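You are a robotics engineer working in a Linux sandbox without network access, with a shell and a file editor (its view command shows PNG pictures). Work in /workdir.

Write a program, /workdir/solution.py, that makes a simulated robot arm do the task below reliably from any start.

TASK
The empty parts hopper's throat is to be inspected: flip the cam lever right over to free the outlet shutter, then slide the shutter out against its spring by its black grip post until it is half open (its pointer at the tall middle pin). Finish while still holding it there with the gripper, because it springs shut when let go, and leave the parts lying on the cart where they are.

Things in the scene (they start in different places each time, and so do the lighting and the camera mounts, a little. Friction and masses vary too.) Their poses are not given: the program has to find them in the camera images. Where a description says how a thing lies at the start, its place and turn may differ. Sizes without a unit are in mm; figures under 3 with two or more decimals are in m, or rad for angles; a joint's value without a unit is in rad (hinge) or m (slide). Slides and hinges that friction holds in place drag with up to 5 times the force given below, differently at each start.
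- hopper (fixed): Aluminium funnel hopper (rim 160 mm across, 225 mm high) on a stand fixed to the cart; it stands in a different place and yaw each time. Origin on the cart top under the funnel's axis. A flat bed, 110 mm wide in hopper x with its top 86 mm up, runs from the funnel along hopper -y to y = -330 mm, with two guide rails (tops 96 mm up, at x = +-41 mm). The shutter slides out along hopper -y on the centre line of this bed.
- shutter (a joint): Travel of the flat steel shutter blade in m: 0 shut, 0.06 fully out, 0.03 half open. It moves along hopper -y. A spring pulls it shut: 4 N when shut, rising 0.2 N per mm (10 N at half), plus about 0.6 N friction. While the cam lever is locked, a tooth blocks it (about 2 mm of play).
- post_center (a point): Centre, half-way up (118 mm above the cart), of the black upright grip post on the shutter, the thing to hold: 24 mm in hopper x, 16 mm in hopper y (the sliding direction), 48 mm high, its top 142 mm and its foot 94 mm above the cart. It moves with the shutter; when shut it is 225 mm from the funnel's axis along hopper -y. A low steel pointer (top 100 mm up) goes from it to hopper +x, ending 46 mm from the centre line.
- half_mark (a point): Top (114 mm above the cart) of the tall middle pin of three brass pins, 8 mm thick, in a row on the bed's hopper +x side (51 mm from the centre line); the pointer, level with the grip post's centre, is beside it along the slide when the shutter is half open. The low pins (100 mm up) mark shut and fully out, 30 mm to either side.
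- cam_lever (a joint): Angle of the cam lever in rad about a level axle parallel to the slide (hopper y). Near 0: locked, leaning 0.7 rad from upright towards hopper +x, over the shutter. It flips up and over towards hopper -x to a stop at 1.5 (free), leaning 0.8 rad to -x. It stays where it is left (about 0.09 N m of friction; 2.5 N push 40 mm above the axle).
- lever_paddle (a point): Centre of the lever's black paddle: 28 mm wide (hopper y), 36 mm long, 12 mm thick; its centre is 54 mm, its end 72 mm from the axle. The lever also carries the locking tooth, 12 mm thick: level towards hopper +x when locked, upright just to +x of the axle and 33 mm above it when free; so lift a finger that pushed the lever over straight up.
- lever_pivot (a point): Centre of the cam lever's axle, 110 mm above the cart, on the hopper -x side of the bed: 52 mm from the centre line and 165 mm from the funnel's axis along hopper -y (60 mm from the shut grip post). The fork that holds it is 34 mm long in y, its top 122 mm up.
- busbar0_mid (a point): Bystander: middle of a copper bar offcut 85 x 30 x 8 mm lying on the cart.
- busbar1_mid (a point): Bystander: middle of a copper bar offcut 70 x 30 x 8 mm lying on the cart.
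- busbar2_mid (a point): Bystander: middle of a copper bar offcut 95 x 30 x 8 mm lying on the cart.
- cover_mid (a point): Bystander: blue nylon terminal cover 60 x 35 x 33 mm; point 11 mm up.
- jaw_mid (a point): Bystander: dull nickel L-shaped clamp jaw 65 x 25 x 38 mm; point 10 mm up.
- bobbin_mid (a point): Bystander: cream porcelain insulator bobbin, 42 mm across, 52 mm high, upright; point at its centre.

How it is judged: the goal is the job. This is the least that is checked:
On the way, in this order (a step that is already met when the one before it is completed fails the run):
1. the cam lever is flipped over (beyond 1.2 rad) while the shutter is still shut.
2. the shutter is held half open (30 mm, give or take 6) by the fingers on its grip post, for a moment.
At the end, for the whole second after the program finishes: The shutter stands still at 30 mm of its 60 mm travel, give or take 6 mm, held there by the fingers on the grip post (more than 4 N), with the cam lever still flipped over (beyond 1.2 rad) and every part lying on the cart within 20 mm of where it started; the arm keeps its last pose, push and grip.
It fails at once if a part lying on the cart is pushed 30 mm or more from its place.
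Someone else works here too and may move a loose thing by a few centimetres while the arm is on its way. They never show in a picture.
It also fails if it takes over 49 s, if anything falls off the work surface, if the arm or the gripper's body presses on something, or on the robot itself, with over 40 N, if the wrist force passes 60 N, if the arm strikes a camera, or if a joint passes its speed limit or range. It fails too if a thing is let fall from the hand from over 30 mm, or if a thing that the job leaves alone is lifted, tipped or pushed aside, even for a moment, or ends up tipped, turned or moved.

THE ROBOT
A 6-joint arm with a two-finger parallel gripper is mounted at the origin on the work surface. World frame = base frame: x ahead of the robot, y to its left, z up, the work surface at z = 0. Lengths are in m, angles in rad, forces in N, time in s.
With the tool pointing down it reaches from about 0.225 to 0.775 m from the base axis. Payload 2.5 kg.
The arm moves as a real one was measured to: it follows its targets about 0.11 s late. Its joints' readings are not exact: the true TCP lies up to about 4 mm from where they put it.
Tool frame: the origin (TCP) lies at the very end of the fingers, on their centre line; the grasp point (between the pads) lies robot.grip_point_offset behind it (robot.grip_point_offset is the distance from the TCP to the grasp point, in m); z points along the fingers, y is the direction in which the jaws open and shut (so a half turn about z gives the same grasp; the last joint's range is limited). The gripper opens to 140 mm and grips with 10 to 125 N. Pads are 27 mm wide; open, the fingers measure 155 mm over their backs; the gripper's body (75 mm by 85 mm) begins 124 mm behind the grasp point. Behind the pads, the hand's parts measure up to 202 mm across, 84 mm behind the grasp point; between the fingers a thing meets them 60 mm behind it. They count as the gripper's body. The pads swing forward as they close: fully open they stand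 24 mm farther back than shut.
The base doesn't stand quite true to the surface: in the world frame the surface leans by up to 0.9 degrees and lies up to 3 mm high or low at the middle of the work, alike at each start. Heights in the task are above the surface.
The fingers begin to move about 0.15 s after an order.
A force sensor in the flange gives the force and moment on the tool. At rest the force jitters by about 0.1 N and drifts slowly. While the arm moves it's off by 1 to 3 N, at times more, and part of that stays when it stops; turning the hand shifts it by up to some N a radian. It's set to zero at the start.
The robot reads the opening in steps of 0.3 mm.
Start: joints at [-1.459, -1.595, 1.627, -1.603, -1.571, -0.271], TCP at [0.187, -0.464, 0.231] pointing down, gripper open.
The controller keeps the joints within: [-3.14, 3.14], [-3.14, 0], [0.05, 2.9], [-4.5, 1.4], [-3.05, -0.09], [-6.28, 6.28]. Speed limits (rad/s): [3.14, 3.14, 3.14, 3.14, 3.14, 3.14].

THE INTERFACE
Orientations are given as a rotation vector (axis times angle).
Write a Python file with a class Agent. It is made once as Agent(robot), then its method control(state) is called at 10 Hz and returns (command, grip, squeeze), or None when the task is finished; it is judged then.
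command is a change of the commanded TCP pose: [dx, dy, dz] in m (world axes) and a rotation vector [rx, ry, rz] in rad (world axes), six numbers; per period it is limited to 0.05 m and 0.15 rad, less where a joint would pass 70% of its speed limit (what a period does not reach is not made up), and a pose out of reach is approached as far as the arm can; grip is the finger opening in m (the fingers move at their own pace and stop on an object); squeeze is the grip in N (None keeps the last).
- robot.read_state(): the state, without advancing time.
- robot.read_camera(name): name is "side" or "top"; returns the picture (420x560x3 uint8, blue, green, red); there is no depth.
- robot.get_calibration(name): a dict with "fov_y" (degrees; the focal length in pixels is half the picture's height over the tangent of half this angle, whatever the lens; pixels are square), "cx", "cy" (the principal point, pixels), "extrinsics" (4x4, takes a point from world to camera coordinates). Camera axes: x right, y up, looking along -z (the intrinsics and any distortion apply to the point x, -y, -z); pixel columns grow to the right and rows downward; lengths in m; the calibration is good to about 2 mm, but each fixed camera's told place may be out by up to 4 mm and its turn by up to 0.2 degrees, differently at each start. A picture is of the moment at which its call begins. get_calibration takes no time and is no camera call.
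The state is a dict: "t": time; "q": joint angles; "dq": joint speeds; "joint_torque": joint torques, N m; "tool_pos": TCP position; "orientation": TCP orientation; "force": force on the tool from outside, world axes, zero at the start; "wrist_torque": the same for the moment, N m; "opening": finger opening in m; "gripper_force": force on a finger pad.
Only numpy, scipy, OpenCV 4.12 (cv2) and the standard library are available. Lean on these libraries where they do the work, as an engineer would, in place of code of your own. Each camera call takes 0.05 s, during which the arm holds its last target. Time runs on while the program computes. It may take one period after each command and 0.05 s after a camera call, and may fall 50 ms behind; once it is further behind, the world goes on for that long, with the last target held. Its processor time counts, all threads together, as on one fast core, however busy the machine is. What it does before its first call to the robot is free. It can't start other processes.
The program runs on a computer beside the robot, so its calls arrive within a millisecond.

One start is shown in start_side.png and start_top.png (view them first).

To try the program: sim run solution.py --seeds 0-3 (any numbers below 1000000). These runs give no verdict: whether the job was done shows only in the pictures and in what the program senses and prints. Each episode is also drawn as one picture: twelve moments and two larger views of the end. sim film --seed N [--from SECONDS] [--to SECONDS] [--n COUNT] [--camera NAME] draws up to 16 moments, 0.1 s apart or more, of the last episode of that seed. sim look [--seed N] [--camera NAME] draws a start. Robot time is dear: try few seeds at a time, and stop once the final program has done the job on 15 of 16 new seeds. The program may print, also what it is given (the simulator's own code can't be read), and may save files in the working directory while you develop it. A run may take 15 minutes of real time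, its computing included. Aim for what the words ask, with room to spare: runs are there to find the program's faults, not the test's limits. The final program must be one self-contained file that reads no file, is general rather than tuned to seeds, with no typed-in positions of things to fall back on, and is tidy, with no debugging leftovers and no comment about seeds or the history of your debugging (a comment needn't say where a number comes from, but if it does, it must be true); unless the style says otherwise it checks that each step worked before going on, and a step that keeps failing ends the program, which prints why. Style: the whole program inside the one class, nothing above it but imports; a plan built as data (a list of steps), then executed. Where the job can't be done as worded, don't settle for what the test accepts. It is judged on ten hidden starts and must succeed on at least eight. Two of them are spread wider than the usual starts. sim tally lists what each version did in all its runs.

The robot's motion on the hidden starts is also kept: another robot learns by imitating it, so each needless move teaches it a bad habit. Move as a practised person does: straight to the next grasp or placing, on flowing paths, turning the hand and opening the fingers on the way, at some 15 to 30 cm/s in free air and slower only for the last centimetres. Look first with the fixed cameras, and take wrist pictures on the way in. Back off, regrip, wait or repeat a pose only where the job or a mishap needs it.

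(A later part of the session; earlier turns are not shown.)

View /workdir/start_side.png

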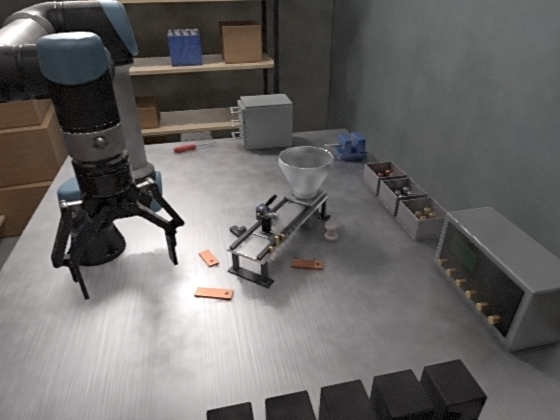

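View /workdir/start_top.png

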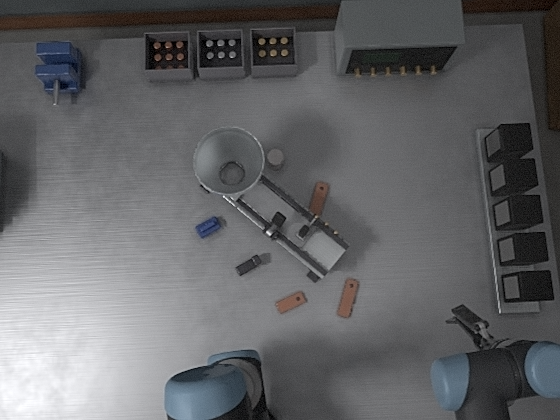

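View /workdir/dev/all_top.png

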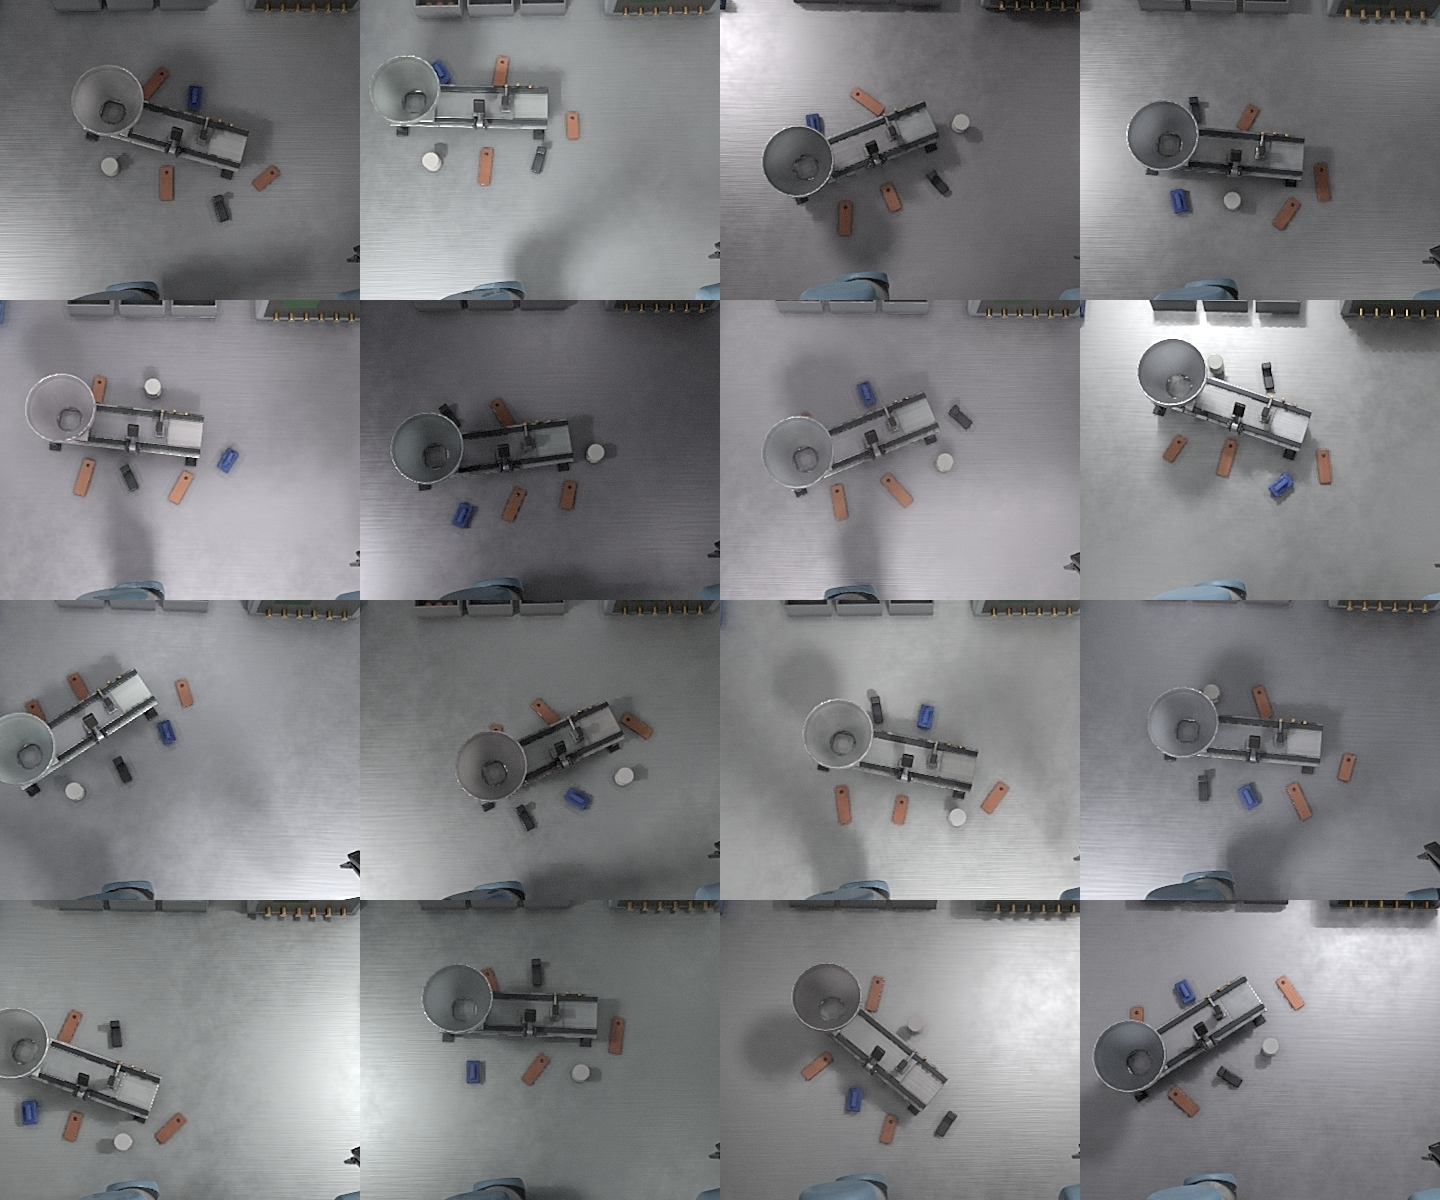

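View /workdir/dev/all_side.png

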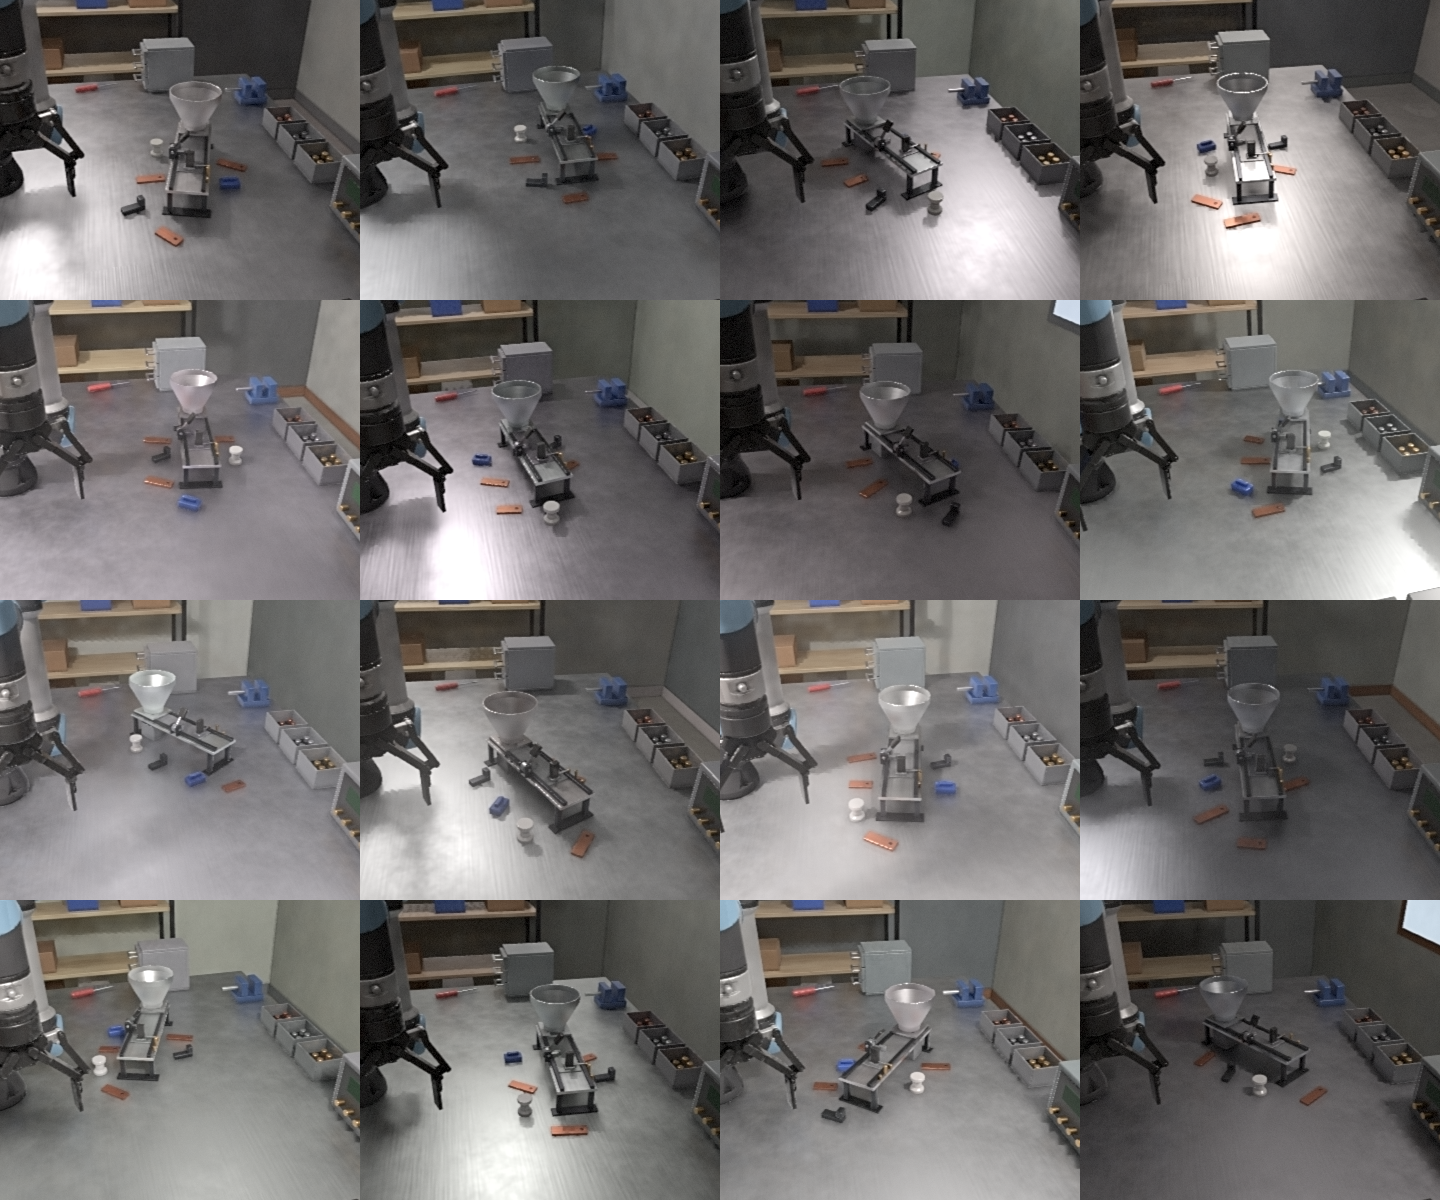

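```bash
cd /workdir; python3 -c "
import pickle,glob,cv2,numpy as np
fs=sorted(glob.glob('data/*.pkl'))
D=[pickle.load(open(f,'rb')) for f in fs]
def z(i,n,x,y,w=200,h=140):
    im=D[i][n][0][y:y+h,x:x+w].astype(float)
    im=np.clip((im/np.percentile(im,99))**0.7*255,0,255).astype(np.uint8)
    return cv2.resize(im,None,fx=4,fy=4,interpolation=cv2.INTER_CUBIC)
cv2.imwrite('dev/z.png',np.vstack([np.hstack([z(4,'top',115,115),z(7,'top',150,95)]),np.hstack([z(9,'side',190,150),z(14,'side',180,135)]),np.hstack([z(8,'side',190,115),z(3,'side',170,125)])]))
"
```

View /workdir/dev/z.png

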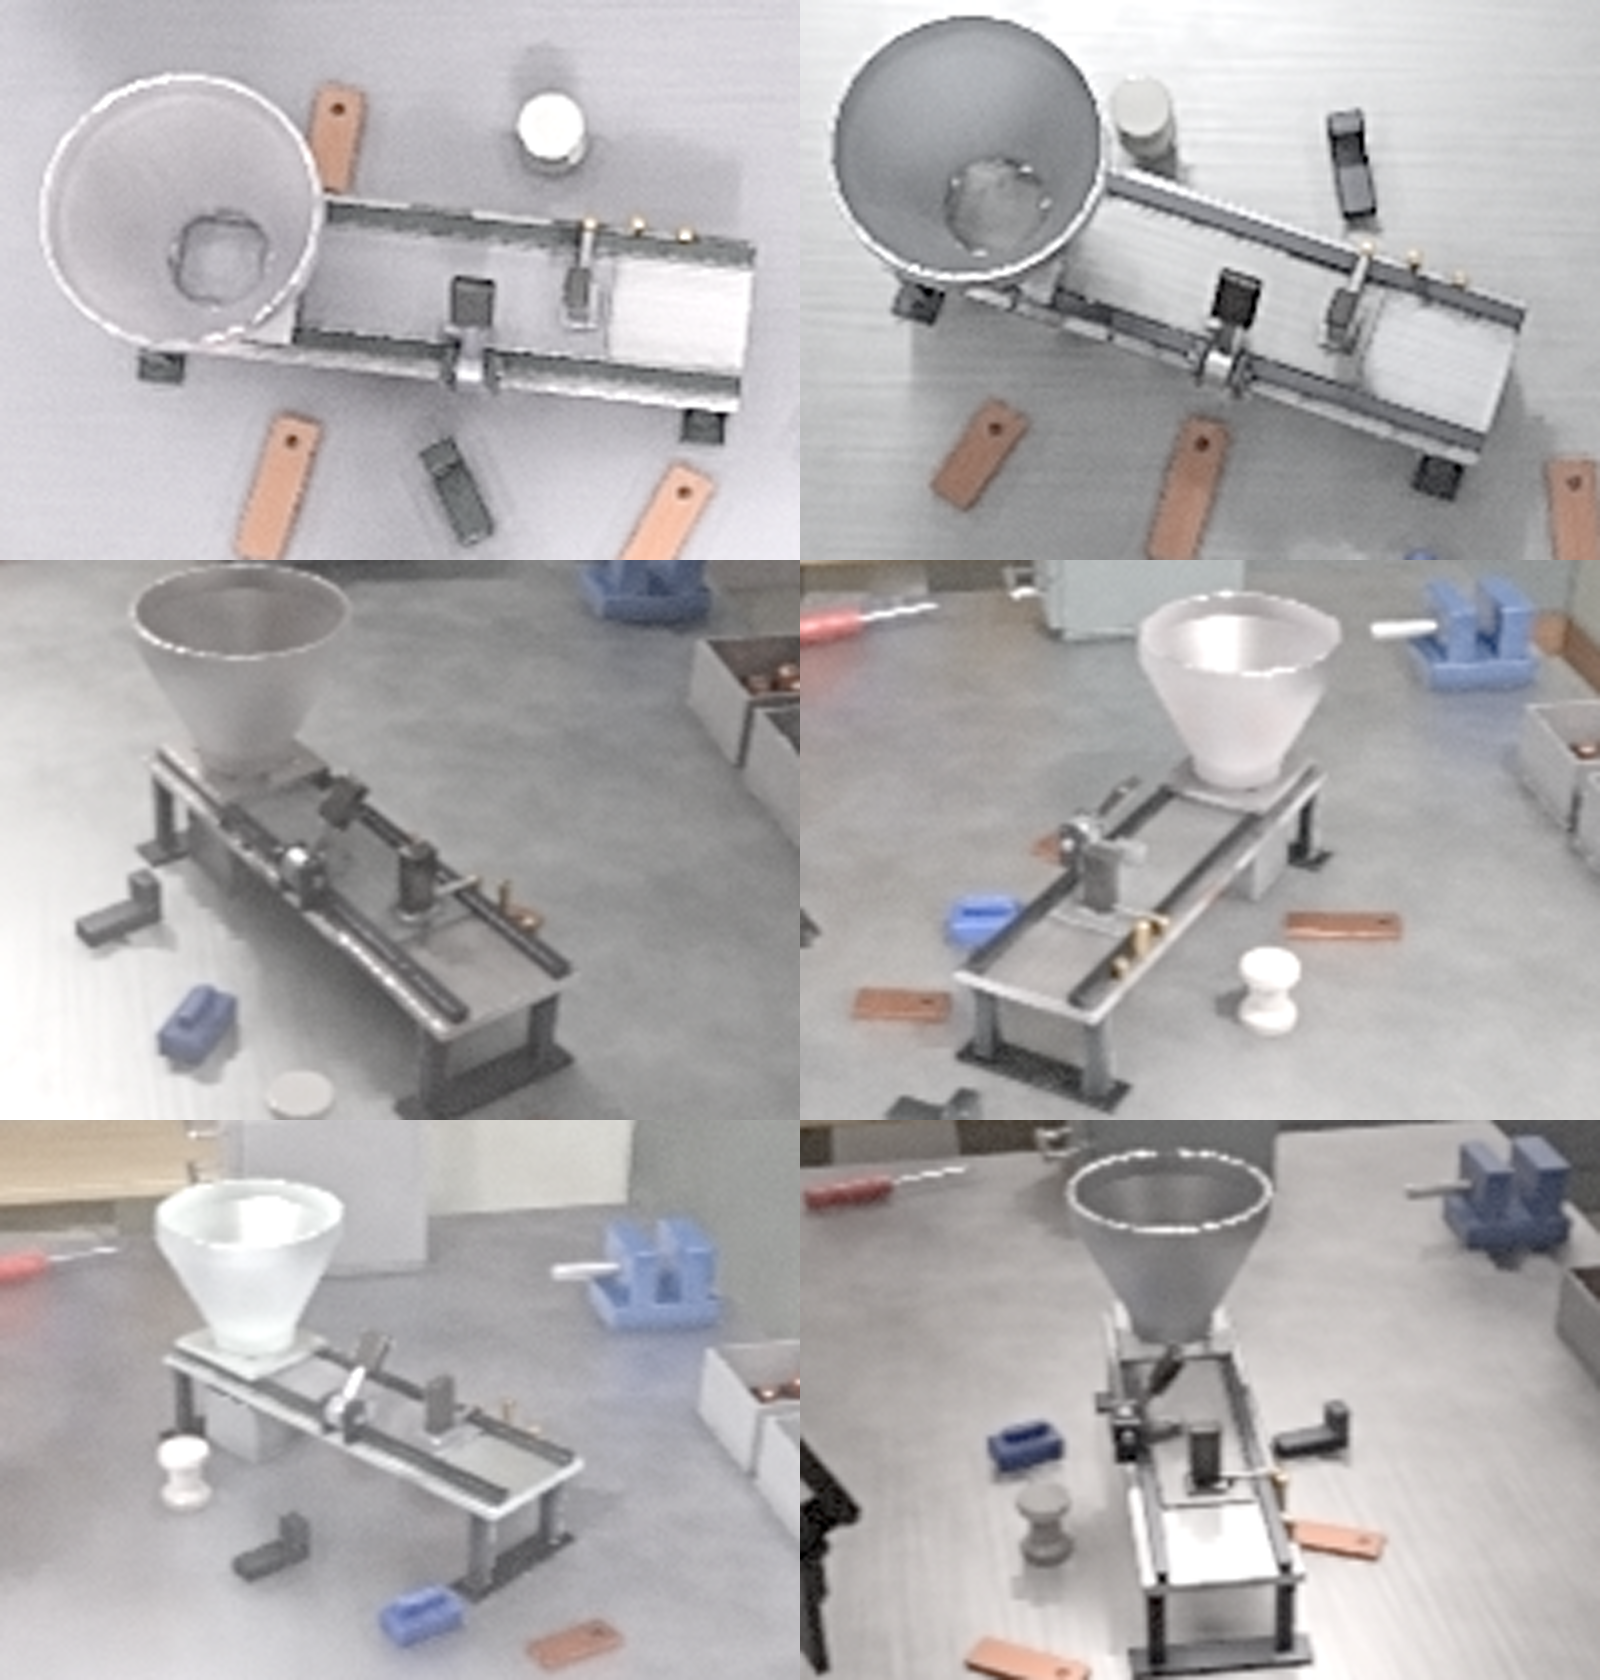

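```bash
cd /workdir; cat > dev/rough.py <<'E'
import pickle,glob,cv2,numpy as np
from scipy.optimize import minimize
from scipy.ndimage import map_coordinates as mc
D=[pickle.load(open(f,'rb')) for f in sorted(glob.glob('data/*.pkl'))]
def proj(c,P):
    E=c['extrinsics'];q=P@E[:3,:3].T+E[:3,3];f=210/np.tan(np.radians(c['fov_y'])/2)
    return np.stack([c['cx']+f*q[...,0]/-q[...,2],c['cy']+f*q[...,1]/q[...,2]],-1)
def W(p,P):
    c,s=np.cos(p[2]),np.sin(p[2]);return P@np.array([[c,s,0],[-s,c,0],[0,0,1]])+[p[0],p[1],0]
def samp(im,uv): return mc(im,[uv[...,1],uv[...,0]],order=1,mode='nearest')
def plane(im,c,p,z,xs,ys):
    X,Y=np.meshgrid(xs,ys,indexing='ij');return samp(im,proj(c,W(p,np.stack([X,Y,0*X+z],-1))))
if __name__=='__main__':
  poses=[]
  for d in D:
    im,c=d['top'];g=np.log(cv2.GaussianBlur(im.mean(2).astype(np.float32),(0,0),.7)+10)
    xs=np.arange(.2,.9,.002);ys=np.arange(-.5,.5,.002)
    r=plane(g,c,(0,0,0),.225,xs,ys)
    gx=cv2.Sobel(r,-1,1,0)/8;gy=cv2.Sobel(r,-1,0,1)/8;m=gx*gx+gy*gy+.02**2
    v,u=np.mgrid[-45:46,-45:46];R=np.hypot(u,v);k=np.exp(-(R-40)**2/2/1.2**2);a=2*np.arctan2(v,u)
    s=(cv2.filter2D((gx*gx-gy*gy)/m,-1,k*np.cos(a))+cv2.filter2D(2*gx*gy/m,-1,k*np.sin(a)))/k.sum()
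    i,j=np.unravel_index(s.argmax(),s.shape);b=s.max();cv2.circle(s,(int(j),int(i)),15,0,-1)
    yy=np.arange(-.32,-.1,.004)
    def sc(p): 
        t=plane(g,c,p,.096,[-.041,.041,-.028,.028,-.052,.052],yy).mean(1);return t[:2].mean()-t[2:].mean()
    A=np.radians(np.arange(-180,180,.5));S=[sc((xs[i],ys[j],a)) for a in A]
    p=(xs[i],ys[j],A[np.argmin(S)]);poses.append(p);print(np.round(p,3),round(b,2),round(s.max(),2),round(min(S),2))
  pickle.dump(poses,open('dev/poses.pkl','wb'))
  out=[]
  for z in (.096,.0):
    xs=np.arange(.1,-.1,-.0004);ys=np.arange(.1,-.38,-.0004)
    t=np.mean([(lambda a:(a-a.mean())/a.std())(plane(np.log(d['top'][0].mean(2)+10),d['top'][1],p,z,xs,ys)) for d,p in zip(D,poses)],0)
    t=cv2.cvtColor(cv2.normalize(t,None,0,255,32).astype(np.uint8),8)
    for x in range(-100,101,10): cv2.line(t,(0,int((100-x)*2.5)),(12 if x%50 else 30,int((100-x)*2.5)),(0,0,255))
    for y in range(-380,101,10): cv2.line(t,(int((100-y)*2.5),0),(int((100-y)*2.5),12 if y%50 else 30),(0,0,255))
    out.append(t)
  cv2.imwrite('dev/z.png',np.vstack(out))
E
python3 dev/rough.py
```

View /workdir/dev/z.png

```text
[ 0.608  0.076 -0.279] 0.7 0.4 -0.66
[ 0.634  0.232 -0.009] 0.5 0.44 -0.38
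[0.446 0.166 0.41 ] 0.61 0.39 -0.62
[ 0.526  0.134 -0.061] 0.7 0.38 -0.71
[ 0.588  0.204 -0.087] 0.64 0.44 -0.58
[0.494 0.17  0.122] 0.63 0.4 -0.74
[0.492 0.136 0.419] 0.45 0.37 -0.54
[ 0.664  0.14  -0.305] 0.7 0.44 -0.53
[0.488 0.266 0.628] 0.64 0.43 -0.71
[0.466 0.032 0.428] 0.48 0.4 -0.69
[ 0.528  0.076 -0.201] 0.59 0.45 -0.59
[ 0.532  0.086 -0.044] 0.56 0.42 -0.49
[ 0.504  0.29  -0.314] 0.68 0.38 -0.72
[ 0.61   0.11  -0.035] 0.64 0.44 -0.54
[ 0.596  0.108 -0.663] 0.58 0.43 -0.49
[0.454 0.204 0.611] 0.62 0.46 -0.57
```

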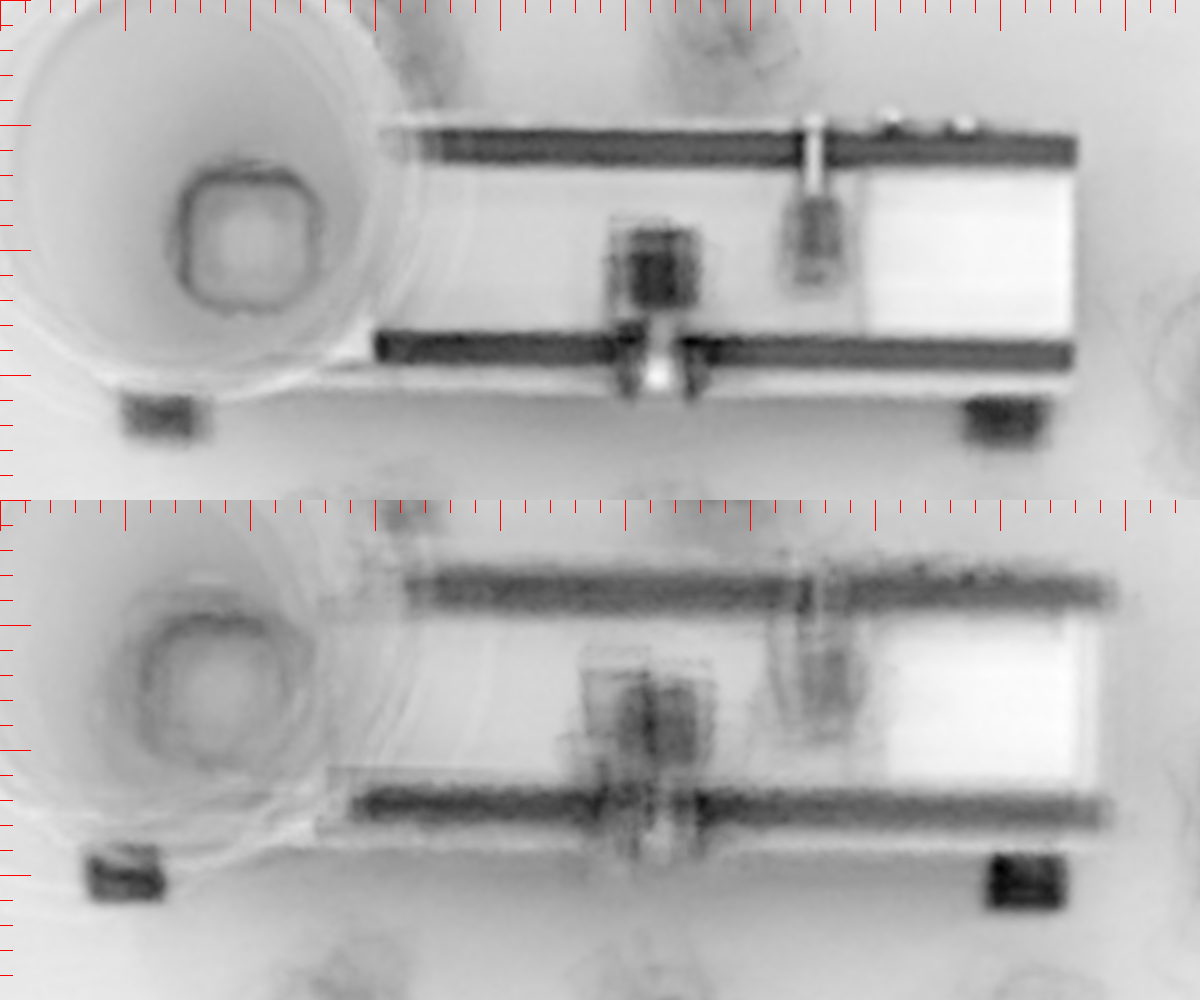

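```bash
cd /workdir; cat > dev/vis.py <<'E'
import itertools
import cv2
import numpy as np
from scipy.optimize import least_squares, minimize
from scipy.spatial.transform import Rotation


class Agent:
    # Hopper geometry in the hopper frame (m).
    RIM_RADIUS, RIM_HEIGHT = 0.080, 0.225
    PIVOT = np.array([-0.052, -0.165, 0.110])
    POST = np.array([0.0, -0.225, 0.118])
    LEAN_LOCKED = 0.7
    G=dict(rw=12,fw=124,fl=30,fh=5,fy=-310,by=50,lx=42,lw=14,bt=8)

    # ---------------------------------------------------------------- vision

    def hopper_boxes(self):
        """The hopper as boxes: (centre, half size, axes, whether it is a dark part)."""
        G=self.G
        def box(centre_mm, size_mm, dark=True, axes=np.eye(3)):
            return np.array(centre_mm) / 1000, np.array(size_mm) / 2000, axes, dark

        lever = Rotation.from_rotvec([0, self.LEAN_LOCKED, 0]).as_matrix()
        boxes = [box(1000 * self.POST, (24, 16, 48)),
                 box(1000 * self.PIVOT + 54 * lever[:, 2], (12, 28, 36), axes=lever),
                 box((0, -134, 86-G['bt']/2), (110, 392, G['bt']), dark=False),          # bed
                 box((0, -100, 89), (70, 290, 6), dark=False),           # shutter blade
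                 box((0, 0, 98), (100, 100, 6), dark=False),             # funnel flange
                 box((-52, -165, 105), (28, 36, 38), dark=False)]        # lever fork
        for side in (-1, 1):
            boxes.append(box((41 * side, -190, 91), (G['rw'], 280, 10)))      # rail
        for y in (G['by'], G['fy']):
            boxes.append(box((0, y, G['fh']/2), (G['fw'], G['fl'], G['fh'])))                   # foot
            boxes += [box((x, y, 41), (G['lw'], G['lw'], 74)) for x in (-G['lx'], G['lx'])]   # legs
        return boxes

    @staticmethod
    def to_world(pose, points):
        """Hopper-frame points in the world, for a hopper pose (x, y, z, yaw)."""
        c, s = np.cos(pose[3]), np.sin(pose[3])
        return points @ np.array([[c, s, 0], [-s, c, 0], [0, 0, 1]]) + pose[:3]

    @staticmethod
    def project(view, points):
        local = points @ view["extrinsics"][:3, :3].T + view["extrinsics"][:3, 3]
        return view["centre"] + view["focal"] * local[..., :2] / local[..., 2:] * (-1, 1)

    @staticmethod
    def sample(image, pixels):
        return cv2.remap(image, pixels.astype(np.float32), None, cv2.INTER_LINEAR,
                         borderMode=cv2.BORDER_REPLICATE)

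    def take_view(self, name):
        """One camera's log-brightness picture, its gradient and its geometry."""
        picture = self.robot.read_camera(name)
        calibration = self.robot.get_calibration(name)
        extrinsics = np.asarray(calibration["extrinsics"])
        grey = cv2.cvtColor(picture, cv2.COLOR_BGR2GRAY).astype(np.float32)
        shade = np.log(cv2.GaussianBlur(grey, (0, 0), 0.7) + 10)
        return {"shade": shade,
                "gradient": np.dstack([cv2.Scharr(shade, -1, 1, 0), cv2.Scharr(shade, -1, 0, 1)]) / 32,
                "extrinsics": extrinsics,
                "eye": np.linalg.inv(extrinsics)[:3, 3],
                "centre": np.array([calibration["cx"], calibration["cy"]]),
                "focal": len(picture) / 2 / np.tan(np.radians(calibration["fov_y"]) / 2)}

    def rim_candidates(self, view, count=5):
        """The places within reach that look most like the funnel's rim from above."""
        cell = 0.0025
        xs, ys = np.arange(0.1, 1.0, cell), np.arange(-0.65, 0.65, cell)
        grid = np.stack(np.meshgrid(xs, ys, [self.RIM_HEIGHT], indexing="ij"), -1)[:, :, 0]
        plan_view = self.sample(view["shade"], self.project(view, grid))
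        slope = (cv2.Sobel(plan_view, -1, 1, 0) + 1j * cv2.Sobel(plan_view, -1, 0, 1)) / 8
        direction = slope ** 2 / (np.abs(slope) ** 2 + 0.02 ** 2)  # blind to the edge's sign
        rows, columns = np.mgrid[-37:38, -37:38]
        ring = np.exp(-0.5 * (np.hypot(rows, columns) - self.RIM_RADIUS / cell) ** 2
                      + 2j * np.arctan2(rows, columns))
        match = (cv2.filter2D(direction.real.copy(), -1, ring.real.copy())
                 + cv2.filter2D(direction.imag.copy(), -1, ring.imag.copy()))
        places = []
        for _ in range(count):
            column, row = cv2.minMaxLoc(match)[3]
            places.append((xs[row], ys[column]))
            cv2.circle(match, (column, row), 5, 0, -1)
        return places

    def rail_pose(self, view, places):
        """The rim place and yaw from which two dark rails run most clearly."""
        across = [-0.041, 0.041, -0.028, 0.028, -0.054, 0.054]
        strips = np.stack(np.meshgrid(across, np.arange(-0.32, -0.10, 0.01), [0.096], indexing="ij"), -1)
        yaws = np.radians(np.arange(-180, 180, 0.75))
        turned = np.array([self.to_world(np.array([0, 0, 0, yaw]), strips.reshape(-1, 3)) for yaw in yaws])
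        found = []
        for x, y in places:
            shade = self.sample(view["shade"], self.project(view, turned + (x, y, 0)))
            shade = np.median(shade.reshape(len(yaws), 3, 2, -1), axis=3)
            contrast = (shade[:, 1:] - shade[:, :1]).min(axis=(1, 2)) + (shade[:, 1:] - shade[:, :1]).mean(axis=(1, 2))
            found.append((contrast.max(), x, y, yaws[contrast.argmax()]))
        self.dbg=found
        _, x, y, yaw = max(found)
        return np.array([x, y, 0.0, yaw])

    def outline(self, view, pose):
        """Visible points on the dark parts' outlines, and their outward normals in the picture."""
        eye = Rotation.from_rotvec([0, 0, -pose[3]]).apply(view["eye"] - pose[:3])
        boxes = self.hopper_boxes()
        points, tangents, middles = [], [], []
        for centre, half, axes, dark in boxes:
            local_eye = (eye - centre) @ axes
            for a, sign_b, sign_c in itertools.product(range(3 * dark), (-1, 1), (-1, 1)):
                b, c = (a + 1) % 3, (a + 2) % 3
                if (sign_b * local_eye[b] > half[b]) == (sign_c * local_eye[c] > half[c]):
                    continue
                n = int(np.ceil(half[a] / (0.004 if half[a] > 0.1 else 0.0015)))
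                spine = centre + np.outer((2 * np.arange(n) + 1 - n) / n * half[a], axes[:, a])
                points.append(spine + sign_b * half[b] * axes[:, b] + sign_c * half[c] * axes[:, c])
                tangents.append(np.tile(axes[:, a], (n, 1)))
                middles.append(spine)
        points, tangents, middles = map(np.vstack, (points, tangents, middles))

        rays = eye - points
        seen = np.ones(len(points), bool)
        for centre, half, axes, _ in boxes:
            ends = (np.multiply.outer((-1, 1), half - 2e-4)[:, None] - (points - centre) @ axes) / (rays @ axes)
            enter, leave = ends.min(axis=0).max(axis=1), ends.max(axis=0).min(axis=1)
            seen &= (enter > leave) | (leave < 0)
        for height, radius in np.linspace((0.11, 0.035), (self.RIM_HEIGHT, self.RIM_RADIUS + 0.005), 8):
            crossing = points + rays * ((height - points[:, 2]) / rays[:, 2])[:, None]
            seen &= np.hypot(crossing[:, 0], crossing[:, 1]) > radius

        here, ahead, inside = (self.project(view, self.to_world(pose, p[seen]))
                               for p in (points, points + 0.001 * tangents, middles))
        normals = (ahead - here)[:, ::-1] * (1, -1)
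        normals *= np.sign(np.sum(normals * (here - inside), axis=1, keepdims=True))
        return points[seen], normals / (np.linalg.norm(normals, axis=1, keepdims=True) + 1e-12)

    def fit_view(self, view, pose, reach):
        """Lay the outline on the picture, searching `reach` pixels around the given pose.

        Returns the pixel at which the shut grip post's centre is seen, the yaw and the quality of the fit.
        """
        points, normals = self.outline(view, pose)

        def pixels_at(yaw):
            turned = np.append(self.to_world(pose, self.POST), yaw)
            return self.project(view, self.to_world(turned, points - self.POST))

        def quality(pixels):
            return np.tanh(np.sum(self.sample(view["gradient"], pixels) * normals, axis=2) / 0.2).mean(axis=1)

        steps = np.arange(-reach, reach + 0.1)
        shifts = np.array(list(itertools.product(steps, steps)))
        start = shifts[quality(pixels_at(pose[3]) + shifts[:, None]).argmax()]
        start = np.append(start, 0.0)
        fit = minimize(lambda p: -quality((pixels_at(pose[3] + 0.02 * p[2]) + p[:2])[None])[0], start,
                       method="Nelder-Mead",
                       options={"initial_simplex": start + 0.7 * np.eye(4, 3), "xatol": 0.03, "fatol": 1e-3})
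        post = self.project(view, self.to_world(pose, self.POST)) + fit.x[:2]
        return post, pose[3] + 0.02 * fit.x[2], -fit.fun

    def locate_hopper(self):
        top, side = self.take_view("top"), self.take_view("side")
        pose = self.rail_pose(top, self.rim_candidates(top))
        top_pixel, yaw, top_quality = self.fit_view(top, pose, 4)
        post = self.to_world(pose, self.POST)
        sightings = [(top, top_pixel)]

        def pose_from(sightings):
            def errors(point):
                misses = [(self.project(view, point) - pixel) * np.linalg.norm(point - view["eye"]) / view["focal"]
                          for view, pixel in sightings]
                return np.append(misses, point[2] - self.POST[2]) * 1000
            point = least_squares(errors, post).x
            self.err=errors(point)
            return np.append(self.to_world(np.append(point, yaw), -self.POST), yaw)

        pose = pose_from(sightings)
        side_pixel, syaw, side_quality = self.fit_view(side, pose, 6)
        sightings.append((side, side_pixel))
        self.fits=[(top,top_pixel,yaw,top_quality),(side,side_pixel,syaw,side_quality)]
        return pose_from(sightings)
E
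cat > dev/tv.py <<'E'
import sys,pickle,glob,time,cv2,numpy as np
sys.path.insert(0,'dev');from vis import Agent
np.set_printoptions(suppress=True,linewidth=200);cv2.setNumThreads(1)
D=[pickle.load(open(f,'rb')) for f in sorted(glob.glob('data/*.pkl'))]
class R:
    def __init__(s,d):s.d=d
    def read_camera(s,n):return s.d[n][0]
    def get_calibration(s,n):return s.d[n][1]
tiles=[];A=[]
for i,d in enumerate(D):
    a=Agent();a.robot=R(d);t=time.process_time();p=a.locate_hopper();t=time.process_time()-t;A.append((a,p))
    print(i,p.round(4),a.err.round(1),[round(float(f[3]),2) for f in a.fits],round(np.degrees(a.fits[0][2]-a.fits[1][2]),2),np.round([f[0] for f in a.dbg],2),round(t,2))
    for n,(v,px,yaw,q) in zip(('top','side'),a.fits):
        pp=np.append(a.to_world(np.append(a.to_world(p,a.POST),yaw),-a.POST),yaw)
        uv=a.project(v,a.to_world(pp,a.outline(v,pp)[0]))+px-a.project(v,a.to_world(pp,a.POST))
        c=uv.mean(0)-(65,50);M=np.array([[6,0,-6*c[0]],[0,6,-6*c[1]]])
        im=d[n][0].astype(float);im=cv2.warpAffine(im,M,(780,600),flags=cv2.INTER_CUBIC).clip(0);im=np.clip((im/np.percentile(im,99))**.7*255,0,255).astype(np.uint8)
        for u in (uv-c)*6: cv2.circle(im,tuple(int(round(x)) for x in u),1,(0,0,255),-1)
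        tiles.append(im)
cv2.imwrite('dev/z.png',np.vstack([np.hstack(tiles[2*i:2*i+2]) for i in (3,9,14)]))
def tot(G):
    s=0
    for a,p in A:
        a.G=G
        s+=sum(a.fit_view(f[0],p,3)[2] for f in a.fits)
    return s/len(A)/2
if len(sys.argv)>1:
  for k,v in Agent.G.items(): print(k,v,[round(float(tot({**Agent.G,k:v+e})),4) for e in (-4,-2,0,2,4)])
E
python3 dev/tv.py 1
```

View /workdir/dev/z.png

```text
0 [ 0.6079  0.0754  0.0003 -0.2825] [-0.3  1.5  1.5  0.   0.3] [0.55, 0.6] 0.49 [1.17 1.12 0.13 1.17 0.1 ] 0.09
1 [ 0.6424  0.2324 -0.0024 -0.0357] [ 1.8 -2.8 -3.  -2.1 -2.4] [0.48, 0.52] 0.01 [0.68 0.16 0.2  0.6  0.2 ] 0.07
2 [ 0.4485  0.1645 -0.0004  0.4048] [ 0.2  0.4  0.3 -0.5 -0.4] [0.67, 0.71] -0.15 [0.97 0.11 0.18 0.21 0.95] 0.07
3 [ 0.5249  0.137   0.0017 -0.064 ] [-1.3  2.   2.2  1.5  1.7] [0.62, 0.63] 0.08 [1.39 1.08 0.3  0.23 0.45] 0.07
4 [ 0.5892  0.2061  0.0009 -0.0918] [-0.6 -0.   0.   1.1  0.9] [0.58, 0.48] 0.11 [1.01 0.11 0.2  0.19 0.22] 0.07
5 [0.4944 0.1685 0.0014 0.1286] [-0.8 -0.7 -0.5  1.8  1.4] [0.59, 0.55] -0.75 [1.28 1.35 1.4  0.18 0.17] 0.07
6 [0.4966 0.1389 0.0016 0.4019] [-0.8 -1.2 -1.   2.1  1.6] [0.53, 0.59] -0.22 [1.11 0.1  0.18 0.19 0.1 ] 0.07
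7 [ 0.6629  0.1421  0.0021 -0.2993] [-1.6  2.   2.2  1.9  2.1] [0.62, 0.49] -0.99 [0.99 0.11 0.85 0.11 0.73] 0.07
8 [ 0.4881  0.2654 -0.0005  0.6211] [ 0.1  1.3  1.2 -0.9 -0.5] [0.62, 0.48] 0.16 [1.27 0.11 0.23 0.2  0.25] 0.07
9 [0.4631 0.031  0.0012 0.4201] [-1.1  4.5  4.4  0.4  1.2] [0.57, 0.55] -0.14 [1.24 0.11 0.16 1.27 0.14] 0.07
10 [ 0.5328  0.0753  0.0019 -0.209 ] [-1.1 -2.4 -2.2  2.7  1.9] [0.64, 0.41] 0.2 [1.19 0.3  0.17 0.08 0.26] 0.07
11 [ 0.5374  0.0879  0.003  -0.0727] [-2.   0.2  0.5  3.5  3. ] [0.57, 0.39] -0.65 [0.8  0.13 0.74 0.12 0.2 ] 0.07
12 [ 0.5047  0.2901 -0.     -0.3318] [-0.2  3.5  3.4 -0.7 -0. ] [0.68, 0.54] 0.07 [1.47 0.13 0.15 0.26 0.18] 0.07
13 [ 0.609   0.1125  0.0014 -0.0419] [-1.2  2.4  2.5  1.   1.4] [0.6, 0.66] -0.05 [1.04 0.99 0.15 0.19 0.15] 0.07
14 [ 0.6017  0.1073 -0.0005 -0.6788] [ 0.3 -0.1 -0.1 -0.6 -0.5] [0.67, 0.56] -0.12 [0.77 0.12 0.76 0.13 0.1 ] 0.08
15 [ 0.4593  0.2042 -0.0013  0.591 ] [ 0.8 -0.2 -0.4 -1.4 -1.3] [0.68, 0.65] -0.67 [1.07 0.22 0.13 1.03 0.2 ] 0.07
rw 12 [0.5597, 0.5768, 0.5779, 0.5696, 0.55]
fw 124 [0.5675, 0.5736, 0.5779, 0.5793, 0.5789]
fl 30 [0.5742, 0.5785, 0.5779, 0.5751, 0.5664]
fh 5 [0.5488, 0.552, 0.5779, 0.5807, 0.5794]
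fy -310 [0.5764, 0.5777, 0.5779, 0.5748, 0.5669]
by 50 [0.576, 0.5791, 0.5779, 0.5752, 0.5711]
lx 42 [0.5798, 0.58, 0.5779, 0.5725, 0.5643]
lw 14 [0.5954, 0.5887, 0.5779, 0.5693, 0.5695]
bt 8 [0.5703, 0.574, 0.5779, 0.5815, 0.5839]
```

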